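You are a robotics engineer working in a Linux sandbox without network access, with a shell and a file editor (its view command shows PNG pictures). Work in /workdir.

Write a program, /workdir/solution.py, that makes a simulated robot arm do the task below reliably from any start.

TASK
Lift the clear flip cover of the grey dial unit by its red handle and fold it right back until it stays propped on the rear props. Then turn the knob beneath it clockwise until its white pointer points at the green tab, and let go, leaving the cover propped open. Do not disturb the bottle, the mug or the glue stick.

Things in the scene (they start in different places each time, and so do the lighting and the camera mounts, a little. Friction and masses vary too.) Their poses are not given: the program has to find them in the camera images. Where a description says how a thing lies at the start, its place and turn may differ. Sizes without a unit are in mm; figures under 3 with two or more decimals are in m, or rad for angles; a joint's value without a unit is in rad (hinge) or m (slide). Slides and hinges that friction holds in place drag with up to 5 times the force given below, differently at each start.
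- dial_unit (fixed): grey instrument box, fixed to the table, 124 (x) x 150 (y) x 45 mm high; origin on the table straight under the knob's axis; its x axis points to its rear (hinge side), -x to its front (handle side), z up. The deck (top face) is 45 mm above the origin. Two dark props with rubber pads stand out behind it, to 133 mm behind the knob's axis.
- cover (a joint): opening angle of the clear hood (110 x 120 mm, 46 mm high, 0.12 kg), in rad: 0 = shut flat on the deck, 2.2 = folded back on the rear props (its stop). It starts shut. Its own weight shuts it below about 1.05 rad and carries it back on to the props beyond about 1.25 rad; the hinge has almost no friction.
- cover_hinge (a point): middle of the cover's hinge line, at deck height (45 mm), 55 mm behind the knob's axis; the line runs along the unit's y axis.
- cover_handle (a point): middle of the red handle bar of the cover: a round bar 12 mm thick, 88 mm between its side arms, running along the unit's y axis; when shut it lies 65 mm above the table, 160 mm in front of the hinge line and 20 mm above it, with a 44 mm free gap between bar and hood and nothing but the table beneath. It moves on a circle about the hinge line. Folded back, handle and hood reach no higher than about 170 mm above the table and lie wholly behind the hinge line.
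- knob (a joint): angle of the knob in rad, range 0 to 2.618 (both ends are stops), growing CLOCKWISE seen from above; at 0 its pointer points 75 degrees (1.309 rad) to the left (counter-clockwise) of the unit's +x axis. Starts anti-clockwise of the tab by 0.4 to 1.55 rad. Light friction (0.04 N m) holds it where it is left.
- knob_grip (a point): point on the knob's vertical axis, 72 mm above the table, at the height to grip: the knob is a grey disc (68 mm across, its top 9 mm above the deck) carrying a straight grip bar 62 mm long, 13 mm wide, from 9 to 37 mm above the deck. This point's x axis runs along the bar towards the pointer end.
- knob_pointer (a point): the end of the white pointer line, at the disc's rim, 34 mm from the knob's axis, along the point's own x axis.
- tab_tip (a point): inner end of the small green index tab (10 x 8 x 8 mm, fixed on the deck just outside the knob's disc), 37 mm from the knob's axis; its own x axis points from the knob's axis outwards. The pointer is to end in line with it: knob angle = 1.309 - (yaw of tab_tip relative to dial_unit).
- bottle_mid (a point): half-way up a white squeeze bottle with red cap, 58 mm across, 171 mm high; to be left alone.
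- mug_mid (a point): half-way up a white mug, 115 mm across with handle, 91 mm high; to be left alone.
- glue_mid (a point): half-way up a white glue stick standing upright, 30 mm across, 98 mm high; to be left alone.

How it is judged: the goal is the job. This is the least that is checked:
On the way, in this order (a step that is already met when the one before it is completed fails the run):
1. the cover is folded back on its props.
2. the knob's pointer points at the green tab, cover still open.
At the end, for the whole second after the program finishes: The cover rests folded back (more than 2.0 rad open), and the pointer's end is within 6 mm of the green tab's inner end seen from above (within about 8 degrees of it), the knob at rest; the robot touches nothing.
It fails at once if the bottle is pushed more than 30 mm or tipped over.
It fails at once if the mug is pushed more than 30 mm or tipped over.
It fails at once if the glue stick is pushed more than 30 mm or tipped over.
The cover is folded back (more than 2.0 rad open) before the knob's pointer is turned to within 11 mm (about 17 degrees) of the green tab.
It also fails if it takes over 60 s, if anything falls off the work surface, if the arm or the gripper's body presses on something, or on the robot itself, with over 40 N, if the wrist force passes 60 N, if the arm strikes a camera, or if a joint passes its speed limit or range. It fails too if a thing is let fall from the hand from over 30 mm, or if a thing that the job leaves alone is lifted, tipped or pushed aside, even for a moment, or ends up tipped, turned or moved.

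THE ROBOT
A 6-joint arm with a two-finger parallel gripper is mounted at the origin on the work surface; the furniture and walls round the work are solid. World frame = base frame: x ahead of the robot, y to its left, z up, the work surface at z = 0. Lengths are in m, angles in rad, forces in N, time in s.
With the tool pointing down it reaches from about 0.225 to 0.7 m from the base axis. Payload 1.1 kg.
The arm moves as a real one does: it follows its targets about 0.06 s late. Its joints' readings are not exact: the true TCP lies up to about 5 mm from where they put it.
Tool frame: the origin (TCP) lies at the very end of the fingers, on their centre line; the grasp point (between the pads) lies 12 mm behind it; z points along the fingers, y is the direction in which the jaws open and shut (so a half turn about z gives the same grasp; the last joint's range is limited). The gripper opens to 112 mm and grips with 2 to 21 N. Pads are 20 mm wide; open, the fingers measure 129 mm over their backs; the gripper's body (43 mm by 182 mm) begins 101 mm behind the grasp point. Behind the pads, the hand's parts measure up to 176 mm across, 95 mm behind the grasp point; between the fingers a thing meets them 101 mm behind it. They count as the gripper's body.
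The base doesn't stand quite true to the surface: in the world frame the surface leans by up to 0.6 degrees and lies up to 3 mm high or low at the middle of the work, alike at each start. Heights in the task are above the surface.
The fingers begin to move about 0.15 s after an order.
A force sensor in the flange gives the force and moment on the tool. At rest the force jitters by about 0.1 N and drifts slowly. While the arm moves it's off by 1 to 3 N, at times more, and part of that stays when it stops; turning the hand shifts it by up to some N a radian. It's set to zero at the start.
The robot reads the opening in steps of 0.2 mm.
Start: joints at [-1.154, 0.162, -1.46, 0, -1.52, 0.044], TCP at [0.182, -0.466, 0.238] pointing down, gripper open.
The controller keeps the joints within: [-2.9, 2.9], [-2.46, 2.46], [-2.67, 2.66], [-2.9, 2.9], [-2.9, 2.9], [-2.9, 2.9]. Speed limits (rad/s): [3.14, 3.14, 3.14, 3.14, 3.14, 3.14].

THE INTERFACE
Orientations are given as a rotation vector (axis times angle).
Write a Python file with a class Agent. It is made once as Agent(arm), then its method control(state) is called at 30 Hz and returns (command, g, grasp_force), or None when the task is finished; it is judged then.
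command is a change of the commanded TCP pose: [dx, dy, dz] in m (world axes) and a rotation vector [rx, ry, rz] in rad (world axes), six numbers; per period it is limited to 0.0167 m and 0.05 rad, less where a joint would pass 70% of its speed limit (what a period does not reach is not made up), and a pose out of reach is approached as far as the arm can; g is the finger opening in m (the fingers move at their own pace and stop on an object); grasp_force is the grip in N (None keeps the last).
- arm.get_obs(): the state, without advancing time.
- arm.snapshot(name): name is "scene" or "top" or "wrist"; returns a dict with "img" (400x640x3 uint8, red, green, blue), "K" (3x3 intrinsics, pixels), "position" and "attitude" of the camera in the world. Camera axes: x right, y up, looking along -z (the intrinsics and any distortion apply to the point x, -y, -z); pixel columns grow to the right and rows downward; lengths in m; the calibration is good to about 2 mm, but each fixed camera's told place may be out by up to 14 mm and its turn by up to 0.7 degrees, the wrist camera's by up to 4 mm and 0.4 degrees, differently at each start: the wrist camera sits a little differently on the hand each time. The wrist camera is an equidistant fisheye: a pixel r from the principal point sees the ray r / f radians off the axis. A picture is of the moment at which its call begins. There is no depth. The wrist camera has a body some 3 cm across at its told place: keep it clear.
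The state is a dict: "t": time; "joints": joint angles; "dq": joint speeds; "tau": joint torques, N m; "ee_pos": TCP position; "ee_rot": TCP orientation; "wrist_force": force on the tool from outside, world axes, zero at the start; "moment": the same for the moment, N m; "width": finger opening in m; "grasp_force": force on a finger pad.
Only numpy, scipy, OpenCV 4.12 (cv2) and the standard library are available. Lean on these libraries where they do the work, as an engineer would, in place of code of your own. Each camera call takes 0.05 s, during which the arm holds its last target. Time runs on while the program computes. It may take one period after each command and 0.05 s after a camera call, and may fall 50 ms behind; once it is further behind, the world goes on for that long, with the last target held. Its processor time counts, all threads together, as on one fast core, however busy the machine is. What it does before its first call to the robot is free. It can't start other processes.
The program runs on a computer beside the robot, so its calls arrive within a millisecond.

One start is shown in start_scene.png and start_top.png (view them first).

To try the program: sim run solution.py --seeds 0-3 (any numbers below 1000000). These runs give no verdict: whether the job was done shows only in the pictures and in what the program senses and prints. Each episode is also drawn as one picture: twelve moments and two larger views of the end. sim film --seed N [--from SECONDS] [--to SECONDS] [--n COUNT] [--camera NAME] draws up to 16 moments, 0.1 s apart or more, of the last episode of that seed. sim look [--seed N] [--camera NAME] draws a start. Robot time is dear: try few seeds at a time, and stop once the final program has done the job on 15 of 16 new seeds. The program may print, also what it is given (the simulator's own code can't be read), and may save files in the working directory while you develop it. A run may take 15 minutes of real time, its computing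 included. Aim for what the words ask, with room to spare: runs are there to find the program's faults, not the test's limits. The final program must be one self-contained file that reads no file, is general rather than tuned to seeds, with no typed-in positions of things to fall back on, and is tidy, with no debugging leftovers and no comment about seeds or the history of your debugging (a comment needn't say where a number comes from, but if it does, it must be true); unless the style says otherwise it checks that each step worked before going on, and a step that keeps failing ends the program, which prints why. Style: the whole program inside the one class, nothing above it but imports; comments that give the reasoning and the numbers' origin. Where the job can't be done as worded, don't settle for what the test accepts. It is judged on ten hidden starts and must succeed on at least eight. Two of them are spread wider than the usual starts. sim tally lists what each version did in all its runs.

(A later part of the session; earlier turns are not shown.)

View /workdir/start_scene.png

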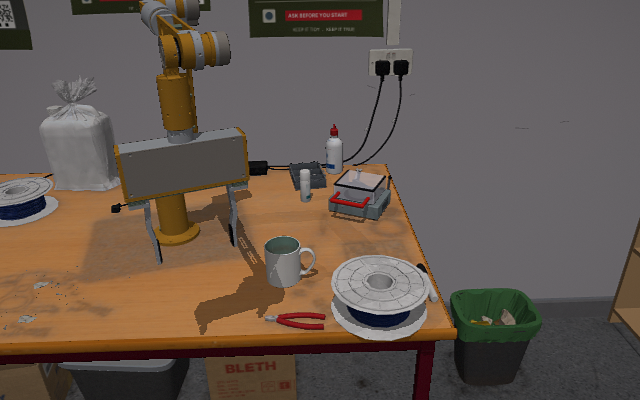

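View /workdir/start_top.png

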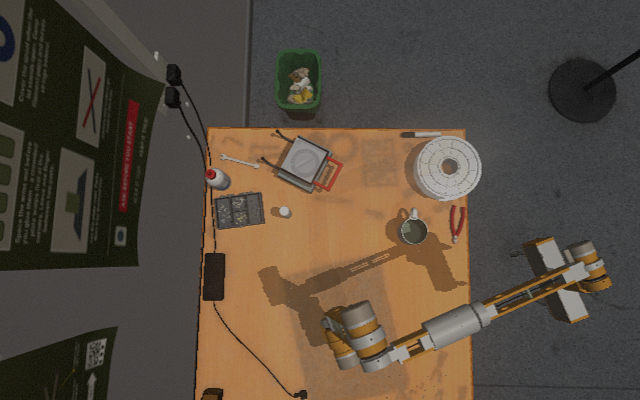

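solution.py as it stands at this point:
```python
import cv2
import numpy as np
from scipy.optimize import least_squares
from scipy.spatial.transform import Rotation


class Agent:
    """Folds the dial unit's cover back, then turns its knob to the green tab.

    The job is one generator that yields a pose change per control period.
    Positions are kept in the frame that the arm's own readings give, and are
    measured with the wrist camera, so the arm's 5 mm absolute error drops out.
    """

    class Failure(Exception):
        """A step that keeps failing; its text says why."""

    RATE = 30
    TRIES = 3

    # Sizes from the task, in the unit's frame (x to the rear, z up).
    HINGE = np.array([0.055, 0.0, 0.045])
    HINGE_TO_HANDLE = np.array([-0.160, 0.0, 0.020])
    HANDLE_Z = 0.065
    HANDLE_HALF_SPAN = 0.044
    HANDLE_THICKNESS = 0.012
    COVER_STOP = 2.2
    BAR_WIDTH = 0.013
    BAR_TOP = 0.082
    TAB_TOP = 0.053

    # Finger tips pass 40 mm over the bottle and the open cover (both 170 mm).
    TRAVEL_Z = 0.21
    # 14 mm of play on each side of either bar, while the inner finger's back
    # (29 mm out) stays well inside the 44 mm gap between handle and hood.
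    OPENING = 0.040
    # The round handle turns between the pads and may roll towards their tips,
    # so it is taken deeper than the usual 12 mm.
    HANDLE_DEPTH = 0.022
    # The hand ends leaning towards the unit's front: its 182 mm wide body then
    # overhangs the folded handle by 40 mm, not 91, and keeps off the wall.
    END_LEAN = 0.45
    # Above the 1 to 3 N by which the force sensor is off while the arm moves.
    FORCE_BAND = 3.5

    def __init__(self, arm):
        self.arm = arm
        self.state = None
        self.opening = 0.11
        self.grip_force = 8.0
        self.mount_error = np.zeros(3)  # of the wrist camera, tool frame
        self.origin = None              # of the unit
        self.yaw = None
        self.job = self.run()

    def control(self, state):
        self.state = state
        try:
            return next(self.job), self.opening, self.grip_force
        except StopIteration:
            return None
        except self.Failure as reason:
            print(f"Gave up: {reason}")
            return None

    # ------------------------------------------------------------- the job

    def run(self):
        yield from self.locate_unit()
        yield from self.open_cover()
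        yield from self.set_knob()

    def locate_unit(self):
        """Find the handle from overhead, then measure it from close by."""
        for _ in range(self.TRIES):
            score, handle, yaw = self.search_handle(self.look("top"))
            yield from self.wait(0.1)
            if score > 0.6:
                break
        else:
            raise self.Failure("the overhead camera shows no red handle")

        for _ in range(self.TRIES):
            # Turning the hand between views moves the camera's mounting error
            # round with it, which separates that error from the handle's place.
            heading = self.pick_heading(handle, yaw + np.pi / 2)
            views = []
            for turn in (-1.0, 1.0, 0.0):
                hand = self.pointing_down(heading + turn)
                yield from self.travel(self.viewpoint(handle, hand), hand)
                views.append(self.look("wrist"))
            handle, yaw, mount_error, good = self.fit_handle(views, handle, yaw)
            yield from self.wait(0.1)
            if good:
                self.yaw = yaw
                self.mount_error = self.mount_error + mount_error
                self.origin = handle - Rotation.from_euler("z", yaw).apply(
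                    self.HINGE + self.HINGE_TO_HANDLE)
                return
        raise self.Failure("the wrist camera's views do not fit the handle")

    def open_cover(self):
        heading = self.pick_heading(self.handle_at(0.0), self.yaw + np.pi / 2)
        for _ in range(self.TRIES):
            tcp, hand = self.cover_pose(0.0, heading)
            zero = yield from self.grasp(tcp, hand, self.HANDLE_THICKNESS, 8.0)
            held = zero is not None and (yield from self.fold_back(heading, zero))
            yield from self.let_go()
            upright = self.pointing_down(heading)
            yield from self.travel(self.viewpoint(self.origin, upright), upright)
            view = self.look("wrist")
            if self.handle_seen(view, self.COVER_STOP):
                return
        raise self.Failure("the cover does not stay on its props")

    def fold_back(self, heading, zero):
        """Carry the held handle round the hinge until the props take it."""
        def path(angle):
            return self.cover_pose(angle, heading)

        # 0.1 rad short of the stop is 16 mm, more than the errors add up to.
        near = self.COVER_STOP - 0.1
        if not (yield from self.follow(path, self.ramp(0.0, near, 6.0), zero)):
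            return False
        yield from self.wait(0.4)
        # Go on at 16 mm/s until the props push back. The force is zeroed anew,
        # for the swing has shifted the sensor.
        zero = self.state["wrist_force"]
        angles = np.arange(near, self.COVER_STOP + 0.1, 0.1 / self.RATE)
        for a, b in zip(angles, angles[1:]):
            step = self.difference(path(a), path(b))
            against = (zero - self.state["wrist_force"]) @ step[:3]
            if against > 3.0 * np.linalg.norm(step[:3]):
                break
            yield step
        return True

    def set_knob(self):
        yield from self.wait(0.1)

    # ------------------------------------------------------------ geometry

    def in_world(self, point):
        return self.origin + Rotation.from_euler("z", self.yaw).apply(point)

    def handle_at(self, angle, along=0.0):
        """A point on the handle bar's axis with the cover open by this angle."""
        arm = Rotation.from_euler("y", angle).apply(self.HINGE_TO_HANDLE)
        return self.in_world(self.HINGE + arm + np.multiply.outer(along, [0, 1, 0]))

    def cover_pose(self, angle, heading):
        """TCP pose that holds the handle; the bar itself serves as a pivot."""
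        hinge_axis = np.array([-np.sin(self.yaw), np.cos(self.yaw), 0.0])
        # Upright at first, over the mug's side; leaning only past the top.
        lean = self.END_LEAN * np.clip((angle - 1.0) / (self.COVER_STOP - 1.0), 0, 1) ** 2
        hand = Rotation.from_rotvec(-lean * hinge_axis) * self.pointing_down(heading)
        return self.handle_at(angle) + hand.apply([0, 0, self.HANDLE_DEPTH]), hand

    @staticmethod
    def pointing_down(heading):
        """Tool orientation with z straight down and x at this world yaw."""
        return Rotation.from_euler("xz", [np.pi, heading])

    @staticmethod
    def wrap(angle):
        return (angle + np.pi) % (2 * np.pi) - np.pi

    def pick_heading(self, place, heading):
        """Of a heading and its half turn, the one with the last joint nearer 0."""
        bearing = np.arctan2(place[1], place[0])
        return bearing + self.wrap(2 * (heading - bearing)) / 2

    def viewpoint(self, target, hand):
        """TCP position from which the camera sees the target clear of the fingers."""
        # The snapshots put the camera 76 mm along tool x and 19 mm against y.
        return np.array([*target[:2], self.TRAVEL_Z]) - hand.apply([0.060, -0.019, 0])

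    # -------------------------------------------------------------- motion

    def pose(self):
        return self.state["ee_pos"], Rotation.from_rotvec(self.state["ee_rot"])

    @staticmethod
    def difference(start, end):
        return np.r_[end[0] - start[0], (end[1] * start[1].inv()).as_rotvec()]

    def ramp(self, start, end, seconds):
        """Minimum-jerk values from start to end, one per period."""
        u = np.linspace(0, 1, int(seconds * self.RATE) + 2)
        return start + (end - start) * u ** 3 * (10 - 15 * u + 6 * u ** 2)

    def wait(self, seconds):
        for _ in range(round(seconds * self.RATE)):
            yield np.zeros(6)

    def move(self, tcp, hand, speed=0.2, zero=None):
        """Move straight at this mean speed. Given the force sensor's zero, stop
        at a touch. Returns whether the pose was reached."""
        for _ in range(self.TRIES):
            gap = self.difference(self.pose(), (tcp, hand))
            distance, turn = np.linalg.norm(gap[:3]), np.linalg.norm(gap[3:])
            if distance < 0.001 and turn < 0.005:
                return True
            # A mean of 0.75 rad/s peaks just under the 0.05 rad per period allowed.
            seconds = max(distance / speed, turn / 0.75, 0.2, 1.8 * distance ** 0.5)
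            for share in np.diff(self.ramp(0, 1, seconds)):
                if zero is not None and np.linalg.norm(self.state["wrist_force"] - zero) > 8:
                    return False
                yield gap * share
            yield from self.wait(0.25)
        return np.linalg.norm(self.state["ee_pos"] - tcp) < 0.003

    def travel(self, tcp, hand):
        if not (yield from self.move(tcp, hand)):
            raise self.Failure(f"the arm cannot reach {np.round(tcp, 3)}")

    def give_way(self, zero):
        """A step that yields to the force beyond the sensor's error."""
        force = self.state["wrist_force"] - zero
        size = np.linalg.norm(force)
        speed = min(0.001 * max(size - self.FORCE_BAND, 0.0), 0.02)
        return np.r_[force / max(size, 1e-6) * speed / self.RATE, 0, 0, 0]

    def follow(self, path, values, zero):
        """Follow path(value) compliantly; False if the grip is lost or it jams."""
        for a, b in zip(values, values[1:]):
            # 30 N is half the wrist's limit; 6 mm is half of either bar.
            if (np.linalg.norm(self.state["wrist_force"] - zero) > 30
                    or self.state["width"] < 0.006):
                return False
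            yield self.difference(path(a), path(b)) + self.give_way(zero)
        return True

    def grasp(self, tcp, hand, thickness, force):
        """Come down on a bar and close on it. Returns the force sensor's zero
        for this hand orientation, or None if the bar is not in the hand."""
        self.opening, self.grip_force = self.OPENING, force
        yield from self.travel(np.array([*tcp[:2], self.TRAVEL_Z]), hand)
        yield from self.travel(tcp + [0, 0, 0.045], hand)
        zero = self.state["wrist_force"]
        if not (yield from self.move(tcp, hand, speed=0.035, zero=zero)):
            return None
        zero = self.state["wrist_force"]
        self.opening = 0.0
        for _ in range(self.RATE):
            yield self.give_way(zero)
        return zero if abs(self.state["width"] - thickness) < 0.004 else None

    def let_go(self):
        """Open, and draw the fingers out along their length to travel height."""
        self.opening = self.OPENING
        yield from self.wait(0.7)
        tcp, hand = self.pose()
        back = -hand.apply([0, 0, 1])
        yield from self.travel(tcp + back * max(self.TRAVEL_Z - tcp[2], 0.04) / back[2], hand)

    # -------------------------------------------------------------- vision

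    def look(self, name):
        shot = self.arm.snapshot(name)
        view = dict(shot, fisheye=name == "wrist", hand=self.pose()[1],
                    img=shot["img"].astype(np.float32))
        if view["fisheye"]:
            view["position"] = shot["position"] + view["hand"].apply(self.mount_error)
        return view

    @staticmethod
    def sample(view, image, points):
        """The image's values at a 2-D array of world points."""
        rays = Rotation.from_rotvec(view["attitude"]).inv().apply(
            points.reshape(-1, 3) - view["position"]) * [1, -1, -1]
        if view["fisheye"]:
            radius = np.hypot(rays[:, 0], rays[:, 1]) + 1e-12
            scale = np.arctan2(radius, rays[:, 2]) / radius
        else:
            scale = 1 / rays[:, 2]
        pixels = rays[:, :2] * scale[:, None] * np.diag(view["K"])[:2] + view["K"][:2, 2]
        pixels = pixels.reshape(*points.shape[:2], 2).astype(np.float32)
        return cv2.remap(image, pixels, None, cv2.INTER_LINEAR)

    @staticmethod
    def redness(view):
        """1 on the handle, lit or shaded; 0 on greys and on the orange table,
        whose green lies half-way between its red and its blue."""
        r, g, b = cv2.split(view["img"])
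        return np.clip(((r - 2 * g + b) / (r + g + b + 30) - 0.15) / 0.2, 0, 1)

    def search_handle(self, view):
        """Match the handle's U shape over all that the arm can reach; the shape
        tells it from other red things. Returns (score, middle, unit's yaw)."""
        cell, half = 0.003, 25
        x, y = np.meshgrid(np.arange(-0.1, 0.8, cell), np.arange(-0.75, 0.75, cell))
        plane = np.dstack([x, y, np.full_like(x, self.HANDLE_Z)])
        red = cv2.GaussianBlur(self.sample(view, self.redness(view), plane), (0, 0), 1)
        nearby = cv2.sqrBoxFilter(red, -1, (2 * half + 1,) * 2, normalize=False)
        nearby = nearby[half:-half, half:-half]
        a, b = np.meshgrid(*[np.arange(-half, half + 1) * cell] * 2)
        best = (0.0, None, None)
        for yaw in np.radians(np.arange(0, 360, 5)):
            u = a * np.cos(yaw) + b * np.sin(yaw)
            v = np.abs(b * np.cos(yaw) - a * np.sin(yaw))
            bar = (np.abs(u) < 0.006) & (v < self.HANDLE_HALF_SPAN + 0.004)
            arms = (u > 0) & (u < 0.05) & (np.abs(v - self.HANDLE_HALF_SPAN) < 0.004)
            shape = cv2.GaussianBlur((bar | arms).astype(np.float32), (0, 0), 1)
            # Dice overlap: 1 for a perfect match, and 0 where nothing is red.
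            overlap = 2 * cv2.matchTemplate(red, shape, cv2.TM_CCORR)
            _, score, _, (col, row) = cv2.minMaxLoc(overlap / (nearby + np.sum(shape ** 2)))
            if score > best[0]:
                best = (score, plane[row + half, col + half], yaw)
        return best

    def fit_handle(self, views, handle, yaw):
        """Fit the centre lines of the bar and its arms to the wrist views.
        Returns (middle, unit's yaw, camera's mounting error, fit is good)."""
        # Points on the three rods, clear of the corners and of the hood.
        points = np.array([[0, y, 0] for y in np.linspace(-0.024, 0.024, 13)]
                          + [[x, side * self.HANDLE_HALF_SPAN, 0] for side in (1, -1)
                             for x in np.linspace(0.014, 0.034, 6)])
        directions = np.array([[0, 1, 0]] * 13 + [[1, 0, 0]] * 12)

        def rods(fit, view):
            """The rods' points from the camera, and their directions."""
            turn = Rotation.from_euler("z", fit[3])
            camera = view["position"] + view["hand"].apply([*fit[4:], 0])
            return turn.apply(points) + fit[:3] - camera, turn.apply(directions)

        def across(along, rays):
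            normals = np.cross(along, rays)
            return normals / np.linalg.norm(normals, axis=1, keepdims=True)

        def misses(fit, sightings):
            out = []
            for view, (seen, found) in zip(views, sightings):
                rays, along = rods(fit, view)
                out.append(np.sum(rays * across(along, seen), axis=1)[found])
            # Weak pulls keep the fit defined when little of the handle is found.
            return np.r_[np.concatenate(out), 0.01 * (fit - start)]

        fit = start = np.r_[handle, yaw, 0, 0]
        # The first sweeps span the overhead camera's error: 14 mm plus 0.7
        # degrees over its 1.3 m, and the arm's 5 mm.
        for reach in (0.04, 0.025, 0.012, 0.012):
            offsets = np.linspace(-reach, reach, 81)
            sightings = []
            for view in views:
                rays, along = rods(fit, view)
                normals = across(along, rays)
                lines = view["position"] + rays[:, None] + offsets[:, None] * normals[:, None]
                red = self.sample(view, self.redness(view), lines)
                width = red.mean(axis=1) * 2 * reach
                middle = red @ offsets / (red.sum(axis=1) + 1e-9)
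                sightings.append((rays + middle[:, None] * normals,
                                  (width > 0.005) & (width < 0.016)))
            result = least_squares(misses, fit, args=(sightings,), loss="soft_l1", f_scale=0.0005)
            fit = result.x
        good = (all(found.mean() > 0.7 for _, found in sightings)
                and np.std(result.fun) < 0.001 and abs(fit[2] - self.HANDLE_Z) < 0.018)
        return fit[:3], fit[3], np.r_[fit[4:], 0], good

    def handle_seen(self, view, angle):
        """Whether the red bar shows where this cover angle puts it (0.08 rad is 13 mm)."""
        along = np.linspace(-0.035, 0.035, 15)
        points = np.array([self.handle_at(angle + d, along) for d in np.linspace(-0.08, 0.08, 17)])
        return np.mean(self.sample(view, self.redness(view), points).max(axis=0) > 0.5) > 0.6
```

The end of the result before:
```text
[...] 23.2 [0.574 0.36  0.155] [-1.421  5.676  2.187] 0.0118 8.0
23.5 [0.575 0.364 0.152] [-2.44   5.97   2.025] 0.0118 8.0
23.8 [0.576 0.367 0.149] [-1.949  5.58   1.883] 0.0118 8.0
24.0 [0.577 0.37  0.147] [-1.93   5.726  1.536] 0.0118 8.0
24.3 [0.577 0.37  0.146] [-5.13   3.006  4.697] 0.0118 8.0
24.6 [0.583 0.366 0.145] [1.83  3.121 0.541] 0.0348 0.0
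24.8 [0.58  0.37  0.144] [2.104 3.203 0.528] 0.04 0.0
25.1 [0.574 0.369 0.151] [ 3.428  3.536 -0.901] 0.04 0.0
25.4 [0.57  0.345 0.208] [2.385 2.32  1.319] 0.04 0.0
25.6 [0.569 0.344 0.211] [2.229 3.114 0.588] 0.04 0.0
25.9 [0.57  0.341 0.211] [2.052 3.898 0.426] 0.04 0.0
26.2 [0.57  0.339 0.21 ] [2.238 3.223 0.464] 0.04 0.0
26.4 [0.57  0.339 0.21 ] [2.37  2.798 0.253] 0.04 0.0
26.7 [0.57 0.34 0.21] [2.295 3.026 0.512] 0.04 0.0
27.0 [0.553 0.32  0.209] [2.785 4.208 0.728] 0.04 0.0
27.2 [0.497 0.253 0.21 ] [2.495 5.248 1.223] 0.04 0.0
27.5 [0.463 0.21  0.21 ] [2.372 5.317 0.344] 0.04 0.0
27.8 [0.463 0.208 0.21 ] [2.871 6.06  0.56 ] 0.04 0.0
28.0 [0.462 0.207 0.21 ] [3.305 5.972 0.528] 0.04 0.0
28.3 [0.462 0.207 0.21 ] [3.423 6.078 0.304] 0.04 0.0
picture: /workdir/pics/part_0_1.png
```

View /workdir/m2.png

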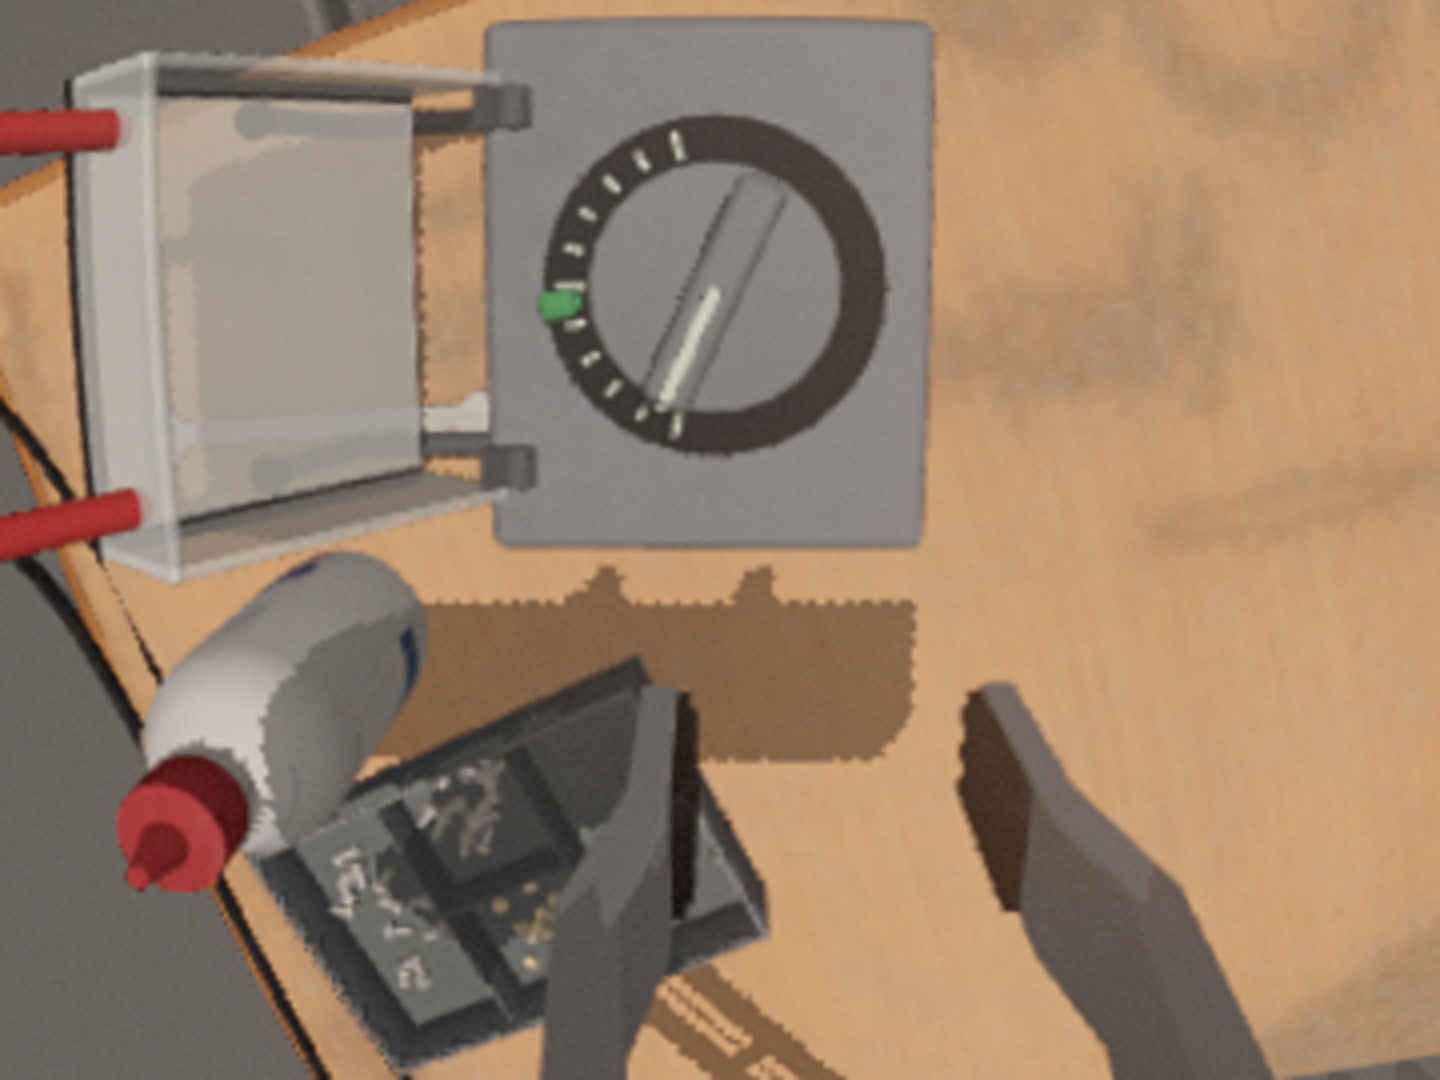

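```bash
cd /workdir; python3 - <<'E'
s=open('solution.py').read()
def rep(a,b):
    global s
    assert s.count(a)==1,a
    s=s.replace(a,b)
rep('''    def set_knob(self):
        yield from self.wait(0.1)
''','''    def set_knob(self):
        """Look, turn by the error seen, let go, and look again."""
        for attempt in range(self.TRIES + 1):
            axis, pointer, tab = yield from self.inspect_knob()
            turn = self.wrap(tab - pointer)
            # A further turn takes 12 s; without the time, or after the last
            # try, a miss of up to 5 degrees (3 mm at the tab) is left as it is.
            last = attempt == self.TRIES or self.state["t"] > self.TIME_LIMIT - 14
            if abs(turn) < np.radians(5 if last else 2.5):
                break
            if last:
                raise self.Failure(f"the pointer is {np.degrees(turn):.0f} degrees off the tab")
            # The last joint is nearest 0 half-way through the turn.
            heading = self.pick_heading(axis, pointer + turn / 2) - turn / 2
            tcp = np.array([*axis[:2], self.origin[2] + self.KNOB_TCP_Z])

            def path(angle):
                return tcp, self.pointing_down(heading + angle)

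            # The full 21 N across 20 mm pads passes 0.4 N m, twice the worst drag.
            zero = yield from self.grasp(*path(0.0), self.BAR_WIDTH, 21.0)
            if zero is not None:
                yield from self.follow(path, self.ramp(0.0, turn, 0.8 + 1.4 * abs(turn)), zero)
                yield from self.wait(0.3)
            yield from self.let_go()
        if not self.handle_seen(self.look("wrist"), self.COVER_STOP):
            raise self.Failure("the cover is no longer on its props")
        print(f"Done: cover open, pointer {abs(np.degrees(turn)):.1f} degrees from the tab")

    def inspect_knob(self):
        """Read the knob from above; another view moves the hand's shadow."""
        heading = self.pick_heading(self.origin, self.yaw + np.pi / 2)
        for turn in (0.0, 0.4, -0.4):
            hand = self.pointing_down(heading + turn)
            yield from self.travel(self.viewpoint(self.origin, hand), hand)
            reading = self.read_knob(self.look("wrist"))
            yield from self.wait(0.1)
            if reading is not None:
                return reading
        raise self.Failure("the pointer and the tab cannot be made out")
''')
rep('''    BAR_TOP = 0.082
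''','''    BAR_TOP = 0.082
    DISC_RADIUS = 0.034
    DISC_TOP = 0.054
''')
rep('''    TRIES = 3
''','''    TRIES = 3
    TIME_LIMIT = 60.0
''')
rep('''    # The hand ends leaning''','''    # Finger tips 10 mm over the disc, which leaves 18 mm of bar between the pads.
    KNOB_TCP_Z = 0.064
    # The hand ends leaning''')
rep('''    def move(self, tcp, hand, speed=0.2, zero=None):''','''    def move(self, tcp, hand, speed, tolerance, zero=None):''')
rep('''            if distance < 0.001 and turn < 0.005:''','''            if distance < tolerance and turn < 5 * tolerance:''')
rep('''        return np.linalg.norm(self.state["ee_pos"] - tcp) < 0.003

    def travel(self, tcp, hand):
        if not (yield from self.move(tcp, hand)):''','''        return np.linalg.norm(self.state["ee_pos"] - tcp) < 2 * tolerance

    def travel(self, tcp, hand):
        if not (yield from self.move(tcp, hand, speed=0.25, tolerance=0.005)):''')
rep("self.move(tcp, hand, speed=0.035, zero=zero)","self.move(tcp, hand, speed=0.035, tolerance=0.0015, zero=zero)")
rep("hand.apply([0.060, -0.019, 0])","hand.apply([0.076, -0.019, 0])")
rep("TCP position from which the camera sees the target clear of the fingers.","TCP position that puts the wrist camera straight over the target.")
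s+='''
    def read_knob(self, view):
        """Returns (knob's axis, pointer's world yaw, tab's world yaw) or None."""
        # On a log scale an edge is as strong in shadow as in light.
        light = np.log(view["img"].mean(axis=2) + 10)
        angles = np.radians(np.arange(0, 360, 0.5))
        outward = np.c_[np.cos(angles), np.sin(angles), np.zeros_like(angles)]

        def spokes(image, centre, height, radii, aside=0.0):
            """Samples along lines out from the centre, one row for each angle."""
            starts = centre + [0, 0, height] + aside * np.cross([0, 0, 1], outward)
            return self.sample(view, image, starts[:, None] + radii[:, None] * outward[:, None])

        # The axis: the grey disc ends on a dark scale ring, so along each spoke
        # the steepest darkening is its rim. Ticks and the bar are outliers.
        axis = self.origin
        for reach in (0.008, 0.003):
            radii = self.DISC_RADIUS + np.linspace(-reach, reach, 65)
            profile = cv2.GaussianBlur(spokes(light, axis, self.DISC_TOP, radii), (0, 0), 2)
            rim = radii[np.gradient(profile, axis=1).argmin(axis=1), None] * outward[:, :2]
            circle = least_squares(lambda c: np.linalg.norm(rim - c[:2], axis=1) - c[2],
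                                   [0, 0, self.DISC_RADIUS], loss="cauchy", f_scale=0.0005)
            axis = axis + [*circle.x[:2], 0]
        if np.mean(np.abs(circle.fun) < 0.001) < 0.6:
            return None

        # The tab: the middle of the green between 37 and 47 mm out.
        r, g, b = cv2.split(view["img"])
        greenness = np.clip(((g - np.maximum(r, b)) / (g + 10) - 0.12) / 0.15, 0, 1)
        green = spokes(greenness, axis, self.TAB_TOP, np.linspace(0.038, 0.046, 9)).mean(axis=1)
        peak = angles[green.argmax()]
        tab = np.angle(np.sum(green * np.exp(1j * angles) * (np.cos(angles - peak) > 0.95)))

        # The pointer: a thin line on the bar's top, brighter than both its sides
        # (a shadow's edge is not). It may miss the fitted axis by a little, so its
        # sideways place is searched too and only its direction is kept.
        radii = np.linspace(0.004, 0.028, 25)
        lines = np.array([spokes(light, axis, self.BAR_TOP, radii, aside)
                          for aside in np.arange(-20, 21) * 0.00025])
        side = 12  # steps of 0.25 mm: 3 mm, beside the line yet on the bar
        middle, left, right = lines[side:-side], lines[:-2 * side], lines[2 * side:]
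        ridge = (middle - np.maximum(left, right)).mean(axis=2).max(axis=0)
        if green.max() < 0.4 or ridge.max() < 0.08:
            return None
        weight = np.maximum(ridge - 0.85 * ridge.max(), 0)
        weight *= np.cos(angles - angles[ridge.argmax()]) > 0.95
        return axis, np.angle(np.sum(weight * np.exp(1j * angles))), tab
'''
open('solution.py','w').write(s)
E
cat > tk.py <<'E'
import pickle,cv2,numpy as np,glob,sys,time
src=open('solution.py').read().replace("        if green.max() < 0.4","        print('   inl %.2f rad %.4f green %.2f ridge %.2f second %.2f'%(np.mean(np.abs(circle.fun)<.001),circle.x[2],green.max(),ridge.max(),ridge[np.cos(angles-angles[ridge.argmax()])<.9].max()),end=' ')\n        if green.max() < 0.4")
exec(src)
np.set_printoptions(precision=4,suppress=True)
for f in sys.argv[1:] or sorted(glob.glob('d/r_*')):
    V,log,o,y,m=pickle.load(open(f,'rb'));a=Agent(None);a.origin=o;a.yaw=y;print(f)
    for v in V[4:]:
        r=a.read_knob(dict(v,img=v['img'].astype('f4')));print(r and (r[0]-o,np.degrees(a.wrap(np.array(r[1:])-y))))
E
python3 tk.py; cat solution.py dbg_tail.py > dbg.py; sim run dbg.py --seeds 2-3
```

```text
d/r_247379.pkl
   inl 0.98 rad 0.0334 green 1.00 ridge 0.38 second 0.01 (array([-0.0011,  0.    ,  0.    ]), array([65.6307,  5.9371]))
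seed 2: ran (38.88 s, 0.11 s of it while the program computed)
  peaks (forces smoothed over 0.04 s; joint_speed as a share of its limit): {'wrist_N': 9.68, 'joint_speed': 0.51}
  printed:
    top (0.9752585564872898, array([ 0.476, -0.012,  0.065]), np.float64(1.0471975511965976))
    fit 8.1 (array([ 0.4636, -0.0101,  0.0671]), np.float64(1.0648654584665729), array([ 0.0037, -0.0021,  0.    ]), np.True_)
    grasp 12.5 [0.1092 1.1804 0.7332] 0.01144 [-0.8101  0.1707  2.0591] [ 0.0241  0.2084 -1.8694 -0.0021 -1.066   0.532 ]
    fold 19.9 True angle 2.201 radius 0.1589 y 0.0022 0.011616
    seen 22.9 2.2 True
    knob 22.9 (array([-0.0018, -0.0003,  0.    ]), array([ 69.8873, -11.4988]))
    grasp 30.5 [-5.1835  0.8685  0.4706] 0.012848 [-3.6207  1.3384 -0.5773] [ 0.2005  0.315  -1.6813 -0.0011 -1.1443 -2.0843]
    knob 37.4 (array([-0.0018, -0.0003,  0.    ]), array([-11.353 , -11.6811]))
    seen 37.5 2.2 True
    Done: cover open, pointer 0.3 degrees from the tab
    d/r_240647.pkl
seed 3: ran (35.24 s, 0.11 s of it while the program computed)
  peaks (forces smoothed over 0.04 s; joint_speed as a share of its limit): {'wrist_N': 7.53, 'joint_speed': 0.51}
  printed:
    top (0.965912825212421, array([ 0.497, -0.144,  0.065]), np.float64(1.4835298641951802))
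    fit 7.6 (array([ 0.4942, -0.1261,  0.069 ]), np.float64(1.443792746284889), array([ 0.0012, -0.0004,  0.    ]), np.True_)
    grasp 12.0 [-1.9629  0.1445 -0.278 ] 0.011792 [-3.0089 -2.9946  0.2129] [-0.2093  0.3154 -1.7293 -0.001  -1.0967 -0.0823]
    fold 19.7 True angle 2.185 radius 0.1597 y 0.0031 0.011792
    seen 22.2 2.2 True
    knob 22.2 (array([-0.0026,  0.0004,  0.    ]), array([62.0703, -6.5329]))
    grasp 26.7 [-1.1405  0.4233 -0.0762] 0.012848 [-2.4796 -0.056   1.2399] [ 0.0001  0.2801 -1.7218 -0.0006 -1.1421  0.6098]
    knob 33.7 (array([-0.0025,  0.0004,  0.    ]), array([-6.0272, -6.4449]))
    seen 33.9 2.2 True
    Done: cover open, pointer 0.4 degrees from the tab
    d/r_254970.pkl
seed 2 drawn, picture: /workdir/pics/film_6_2.png
seed 3 drawn, picture: /workdir/pics/film_6_3.png
2 run
```

View /workdir/pics/film_6_2.png

```bash
cd /workdir; python3 tk.py; python3 -c "
import pickle,cv2,numpy as np
np.set_printoptions(precision=3,suppress=True,linewidth=150)
ims=[]
for f in ('d/r_254970.pkl','d/r_240647.pkl'):
  V,log,o,y,m=pickle.load(open(f,'rb'))
  ims+=[cv2.resize(V[i]['img'][90:210,260:380,::-1],None,fx=4,fy=4,interpolation=cv2.INTER_CUBIC) for i in (5,6)]
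cv2.imwrite('m2.png',np.hstack(ims))
for s,r in log[::8]:
    if s['t']>19: print(round(s['t'],1),s['ee_pos'],s['wrist_force'],s['moment'][2].round(2),round(s['width'],4),s['joints'])
"
```

View /workdir/m2.png

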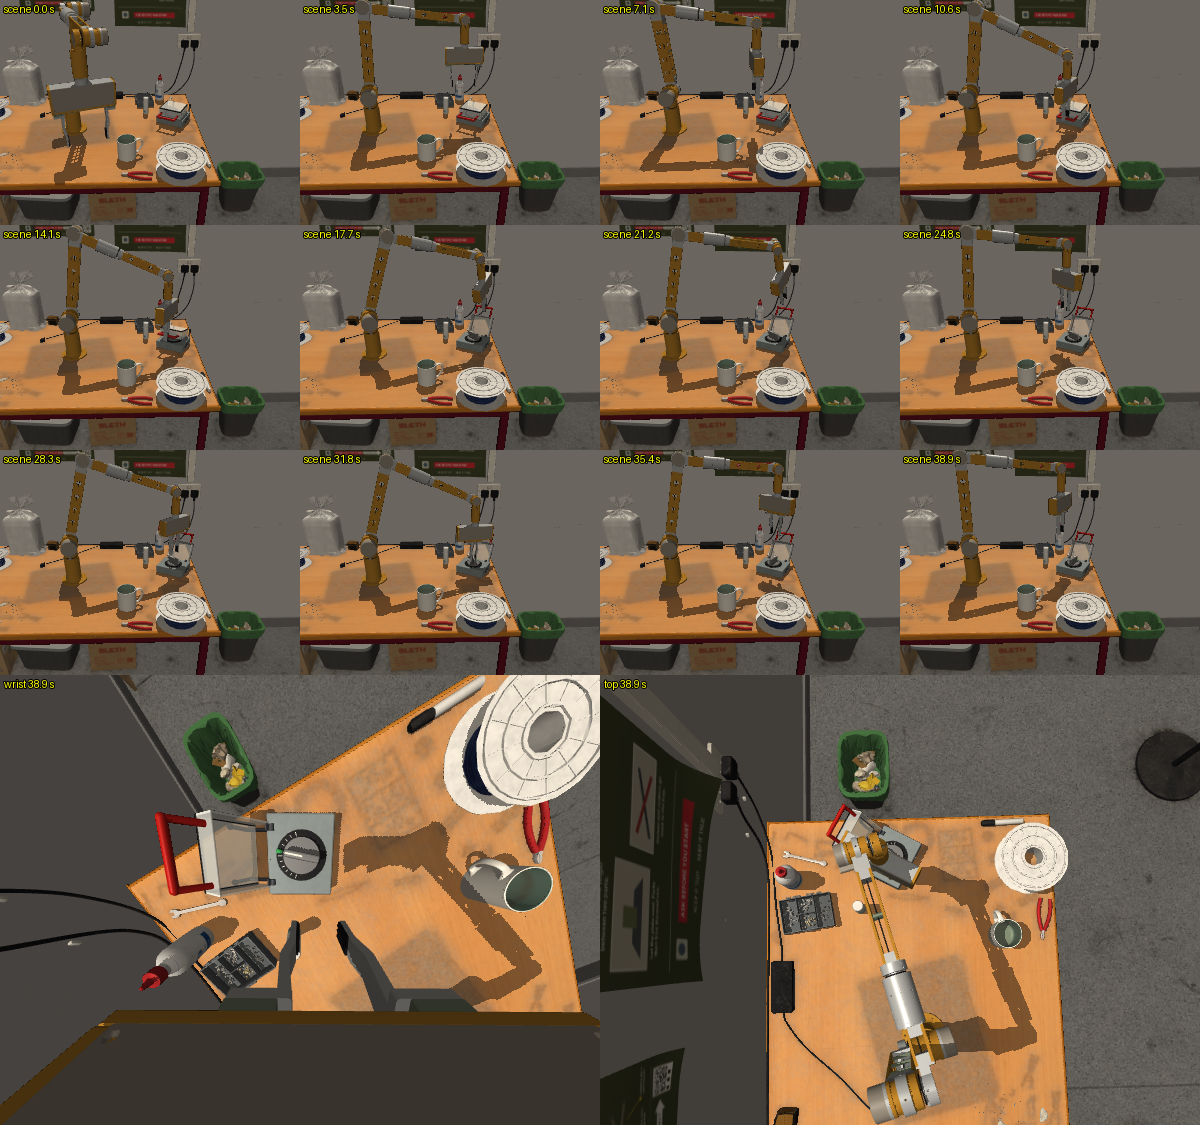

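```text
d/r_240647.pkl
   inl 0.97 rad 0.0336 green 1.00 ridge 0.36 second 0.04 (array([-0.0018, -0.0002,  0.    ]), array([ 69.7731, -11.6292]))
   inl 0.98 rad 0.0336 green 1.00 ridge 0.36 second 0.04 (array([-0.0018, -0.0003,  0.    ]), array([ 69.8873, -11.4988]))
   inl 0.98 rad 0.0336 green 1.00 ridge 0.36 second 0.02 (array([-0.0018, -0.0003,  0.    ]), array([-11.353 , -11.6811]))
   inl 0.99 rad 0.0336 green 1.00 ridge 0.37 second 0.03 (array([-0.0018, -0.0003,  0.    ]), array([-11.3554, -11.5579]))
d/r_247379.pkl
   inl 0.98 rad 0.0334 green 1.00 ridge 0.38 second 0.01 (array([-0.0011,  0.    ,  0.    ]), array([65.6307,  5.9371]))
d/r_254970.pkl
   inl 0.93 rad 0.0333 green 1.00 ridge 0.33 second 0.03 (array([-0.0026,  0.0005,  0.    ]), array([62.6873, -6.5643]))
   inl 0.96 rad 0.0333 green 1.00 ridge 0.32 second 0.03 (array([-0.0026,  0.0004,  0.    ]), array([62.0703, -6.5329]))
   inl 0.94 rad 0.0333 green 1.00 ridge 0.31 second 0.04 (array([-0.0025,  0.0004,  0.    ]), array([-6.0272, -6.4449]))
   inl 0.95 rad 0.0333 green 1.00 ridge 0.32 second 0.04 (array([-0.0025,  0.0004,  0.    ]), array([-6.1222, -6.4745]))
19.2 [0.593 0.227 0.149] [1.426 4.776 6.054] 0.02 0.0118 [ 0.259  0.329 -1.494  0.327 -1.055  0.641]
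19.5 [0.595 0.231 0.146] [2.104 5.107 5.505] -0.01 0.0116 [ 0.256  0.33  -1.504  0.347 -1.035  0.624]
19.8 [0.596 0.234 0.144] [2.675 4.984 5.878] -0.02 0.0116 [ 0.253  0.331 -1.514  0.369 -1.015  0.607]
20.0 [0.597 0.234 0.143] [-0.192  3.602  6.408] 0.09 0.0121 [ 0.249  0.33  -1.518  0.381 -1.008  0.596]
20.3 [0.594 0.228 0.135] [0.42  1.03  1.311] -0.02 0.0387 [ 0.242  0.334 -1.527  0.376 -1.011  0.591]
20.6 [0.594 0.232 0.136] [-0.063  0.856  0.159] -0.01 0.04 [ 0.247  0.334 -1.526  0.38  -1.008  0.595]
20.8 [0.587 0.23  0.162] [-0.725  2.682 -0.039] 0.03 0.04 [ 0.242  0.298 -1.513  0.382 -1.057  0.601]
21.1 [0.58  0.206 0.215] [-0.155  1.159  1.877] -0.01 0.04 [ 0.204  0.23  -1.475  0.367 -1.157  0.61 ]
21.4 [0.579 0.205 0.215] [0.122 1.426 0.753] -0.02 0.04 [ 0.203  0.23  -1.474  0.367 -1.16   0.609]
21.6 [0.578 0.201 0.212] [-0.126  0.988  0.732] 0.01 0.04 [ 0.198  0.23  -1.48   0.365 -1.162  0.605]
21.9 [0.578 0.2   0.21 ] [0.13  0.686 0.813] 0.0 0.04 [ 0.197  0.231 -1.482  0.365 -1.162  0.604]
22.2 [0.549 0.179 0.206] [1.424 1.344 1.573] -0.02 0.04 [ 0.209  0.194 -1.516  0.281 -1.219  0.65 ]
22.4 [0.466 0.123 0.208] [-1.297  0.657  0.332] -0.01 0.04 [ 0.258  0.078 -1.619  0.072 -1.388  0.754]
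22.7 [0.438 0.104 0.208] [0.272 1.802 0.607] -0.01 0.04 [ 0.28   0.042 -1.659  0.003 -1.443  0.783]
23.1 [0.439 0.102 0.209] [0.234 1.771 0.334] -0.01 0.04 [ 0.276  0.041 -1.659  0.001 -1.444  0.784]
23.3 [0.439 0.101 0.209] [0.19  1.785 0.549] -0.01 0.04 [ 0.275  0.041 -1.659  0.001 -1.444  0.781]
23.6 [0.439 0.101 0.209] [0.503 1.976 0.187] -0.01 0.04 [ 0.275  0.04  -1.659  0.    -1.444  0.741]
23.9 [0.441 0.101 0.209] [0.115 1.703 0.442] -0.01 0.04 [ 0.274  0.046 -1.654  0.    -1.444  0.633]
24.1 [0.446 0.1   0.209] [0.54  2.813 0.596] -0.01 0.04 [ 0.269  0.058 -1.642  0.    -1.445  0.442]
24.4 [0.452 0.098 0.209] [-1.096  2.6    0.071] -0.02 0.04 [ 0.261  0.074 -1.624 -0.    -1.446  0.172]
24.7 [0.461 0.096 0.209] [-1.205  2.788 -0.276] 0.01 0.04 [ 0.252  0.095 -1.602 -0.    -1.448 -0.162]
24.9 [0.471 0.093 0.209] [-2.011  4.593 -0.578] 0.0 0.04 [ 0.242  0.118 -1.576 -0.    -1.45  -0.535]
25.2 [0.481 0.091 0.209] [-3.146  3.707 -0.125] 0.03 0.04 [ 0.232  0.141 -1.55  -0.    -1.453 -0.921]
25.5 [0.49  0.088 0.209] [-5.051  2.854  0.624] 0.04 0.04 [ 0.222  0.163 -1.524 -0.    -1.456 -1.284]
25.7 [0.498 0.086 0.21 ] [-4.267  2.557  1.138] 0.06 0.04 [ 0.214  0.183 -1.501 -0.    -1.459 -1.595]
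26.0 [0.504 0.084 0.21 ] [-4.63   2.12   0.294] 0.06 0.04 [ 0.209  0.198 -1.483 -0.    -1.462 -1.835]
26.3 [0.508 0.083 0.21 ] [-5.5    1.408 -0.294] 0.06 0.04 [ 0.205  0.208 -1.471 -0.    -1.463 -1.994]
26.5 [0.511 0.082 0.21 ] [-5.347  0.672 -0.324] 0.06 0.04 [ 0.203  0.214 -1.464 -0.    -1.465 -2.07 ]
26.8 [0.512 0.082 0.21 ] [-5.658  0.628  0.484] 0.05 0.04 [ 0.201  0.217 -1.46   0.    -1.465 -2.087]
27.1 [0.512 0.082 0.21 ] [-5.402  0.69   0.211] 0.06 0.04 [ 0.201  0.217 -1.46   0.    -1.465 -2.087]
27.3 [0.517 0.083 0.194] [-5.421  1.597  1.275] 0.07 0.04 [ 0.201  0.223 -1.491  0.    -1.415 -2.086]
27.6 [0.513 0.082 0.118] [-5.4    0.481 -1.472] 0.06 0.04 [ 0.2    0.269 -1.611  0.001 -1.262 -2.085]
27.9 [0.514 0.082 0.112] [-4.802  1.178  0.508] 0.06 0.04 [ 0.2    0.274 -1.621  0.    -1.244 -2.084]
28.1 [0.513 0.082 0.111] [-4.436  1.561  0.383] 0.07 0.04 [ 0.2    0.274 -1.624  0.    -1.244 -2.084]
28.4 [0.513 0.081 0.103] [-4.721  1.486  0.744] 0.06 0.04 [ 0.2    0.278 -1.636  0.    -1.226 -2.084]
28.7 [0.512 0.081 0.086] [-3.931  0.871  0.699] 0.06 0.04 [ 0.2    0.294 -1.657 -0.    -1.191 -2.084]
28.9 [0.512 0.081 0.071] [-5.078  1.581  0.159] 0.07 0.04 [ 0.2    0.309 -1.675 -0.    -1.159 -2.084]
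29.2 [0.512 0.081 0.066] [-4.805  0.749  0.444] 0.05 0.04 [ 0.2    0.315 -1.681 -0.    -1.147 -2.085]
29.5 [0.512 0.081 0.066] [-4.869  1.156  0.586] 0.06 0.04 [ 0.2    0.315 -1.681 -0.    -1.147 -2.085]
29.7 [0.512 0.081 0.066] [-4.978  0.863  0.442] 0.06 0.0336 [ 0.2    0.315 -1.681 -0.    -1.147 -2.085]
30.0 [0.513 0.081 0.066] [-4.817  0.939  0.834] 0.07 0.0128 [ 0.201  0.315 -1.681 -0.001 -1.144 -2.084]
30.3 [0.513 0.081 0.066] [-4.767  0.954  0.585] 0.05 0.0128 [ 0.2    0.315 -1.681 -0.001 -1.144 -2.084]
30.5 [0.512 0.081 0.066] [-3.175  1.37  -0.878] 0.06 0.0128 [ 0.2    0.315 -1.681 -0.001 -1.144 -2.084]
30.8 [0.512 0.081 0.066] [-1.607  1.155 -1.375] 0.26 0.0128 [ 0.201  0.315 -1.681 -0.001 -1.145 -2.079]
31.1 [0.513 0.082 0.066] [-0.303  1.845 -1.483] 0.25 0.0128 [ 0.201  0.315 -1.681 -0.001 -1.145 -2.019]
31.3 [0.513 0.082 0.066] [-0.074  1.539 -0.389] 0.23 0.0128 [ 0.201  0.316 -1.68  -0.001 -1.145 -1.89 ]
31.6 [0.513 0.082 0.066] [-0.363  2.514 -0.556] 0.24 0.0128 [ 0.201  0.317 -1.679 -0.001 -1.145 -1.695]
31.9 [0.514 0.082 0.066] [-0.67   3.031 -0.627] 0.24 0.0128 [ 0.201  0.318 -1.678 -0.001 -1.145 -1.455]
32.1 [0.514 0.082 0.066] [0.546 3.564 0.332] 0.21 0.0128 [ 0.2    0.319 -1.676 -0.    -1.146 -1.204]
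32.4 [0.514 0.082 0.066] [-0.152  3.305  0.523] 0.2 0.0128 [ 0.2    0.32  -1.675 -0.    -1.147 -0.978]
32.7 [0.515 0.082 0.066] [0.497 4.172 0.795] 0.2 0.0128 [ 0.2    0.321 -1.673 -0.001 -1.148 -0.805]
32.9 [0.515 0.081 0.066] [-0.157  3.347  1.262] 0.19 0.0128 [ 0.199  0.323 -1.671 -0.    -1.149 -0.703]
33.2 [0.515 0.081 0.066] [-2.191  3.141  2.643] 0.17 0.0128 [ 0.199  0.324 -1.67  -0.    -1.151 -0.667]
33.5 [0.515 0.081 0.066] [-2.511  2.306  3.328] 0.17 0.0128 [ 0.199  0.325 -1.669 -0.    -1.152 -0.665]
33.7 [0.515 0.082 0.066] [-3.106  1.148  3.868] 0.18 0.0128 [ 0.199  0.325 -1.668  0.    -1.153 -0.665]
34.0 [0.514 0.087 0.064] [-2.093  3.162 -0.012] 0.01 0.0378 [ 0.205  0.327 -1.669  0.01  -1.149 -0.656]
34.3 [0.515 0.086 0.064] [-1.887  3.109 -0.217] 0.01 0.04 [ 0.202  0.327 -1.669  0.009 -1.149 -0.656]
34.5 [0.513 0.085 0.078] [-2.275  3.911 -1.664] 0.03 0.04 [ 0.202  0.314 -1.652  0.008 -1.187 -0.659]
34.8 [0.517 0.085 0.172] [-1.566  3.471  1.272] 0.01 0.04 [ 0.201  0.246 -1.512  0.007 -1.386 -0.66 ]
35.1 [0.517 0.084 0.21 ] [-2.253  3.168 -0.485] 0.01 0.04 [ 0.2    0.231 -1.444  0.005 -1.469 -0.663]
35.3 [0.515 0.082 0.211] [-1.902  3.434 -0.156] 0.02 0.04 [ 0.198  0.23  -1.444  0.003 -1.474 -0.665]
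35.6 [0.516 0.082 0.213] [-1.949  3.178  0.058] 0.01 0.04 [ 0.198  0.222 -1.447  0.002 -1.469 -0.626]
35.9 [0.507 0.084 0.213] [-1.208  3.71   0.116] 0.0 0.04 [ 0.207  0.196 -1.477  0.001 -1.46  -0.433]
36.1 [0.488 0.089 0.213] [-1.482  3.951 -0.229] -0.02 0.04 [ 0.225  0.152 -1.529 -0.001 -1.456 -0.093]
36.4 [0.467 0.094 0.213] [-0.13   1.842 -0.703] -0.01 0.04 [ 0.247  0.102 -1.584 -0.003 -1.453  0.301]
36.7 [0.45  0.098 0.213] [-0.097  1.94   0.867] -0.01 0.04 [ 0.266  0.063 -1.626 -0.005 -1.45   0.614]
36.9 [0.442 0.1   0.213] [0.549 1.506 0.18 ] 0.0 0.04 [ 0.276  0.044 -1.646 -0.006 -1.45   0.767]
37.2 [0.441 0.101 0.212] [0.518 1.646 0.007] -0.0 0.04 [ 0.278  0.042 -1.651 -0.006 -1.448  0.786]
37.5 [0.44  0.101 0.212] [0.78  1.764 0.451] -0.01 0.04 [ 0.279  0.042 -1.652 -0.006 -1.448  0.786]
```

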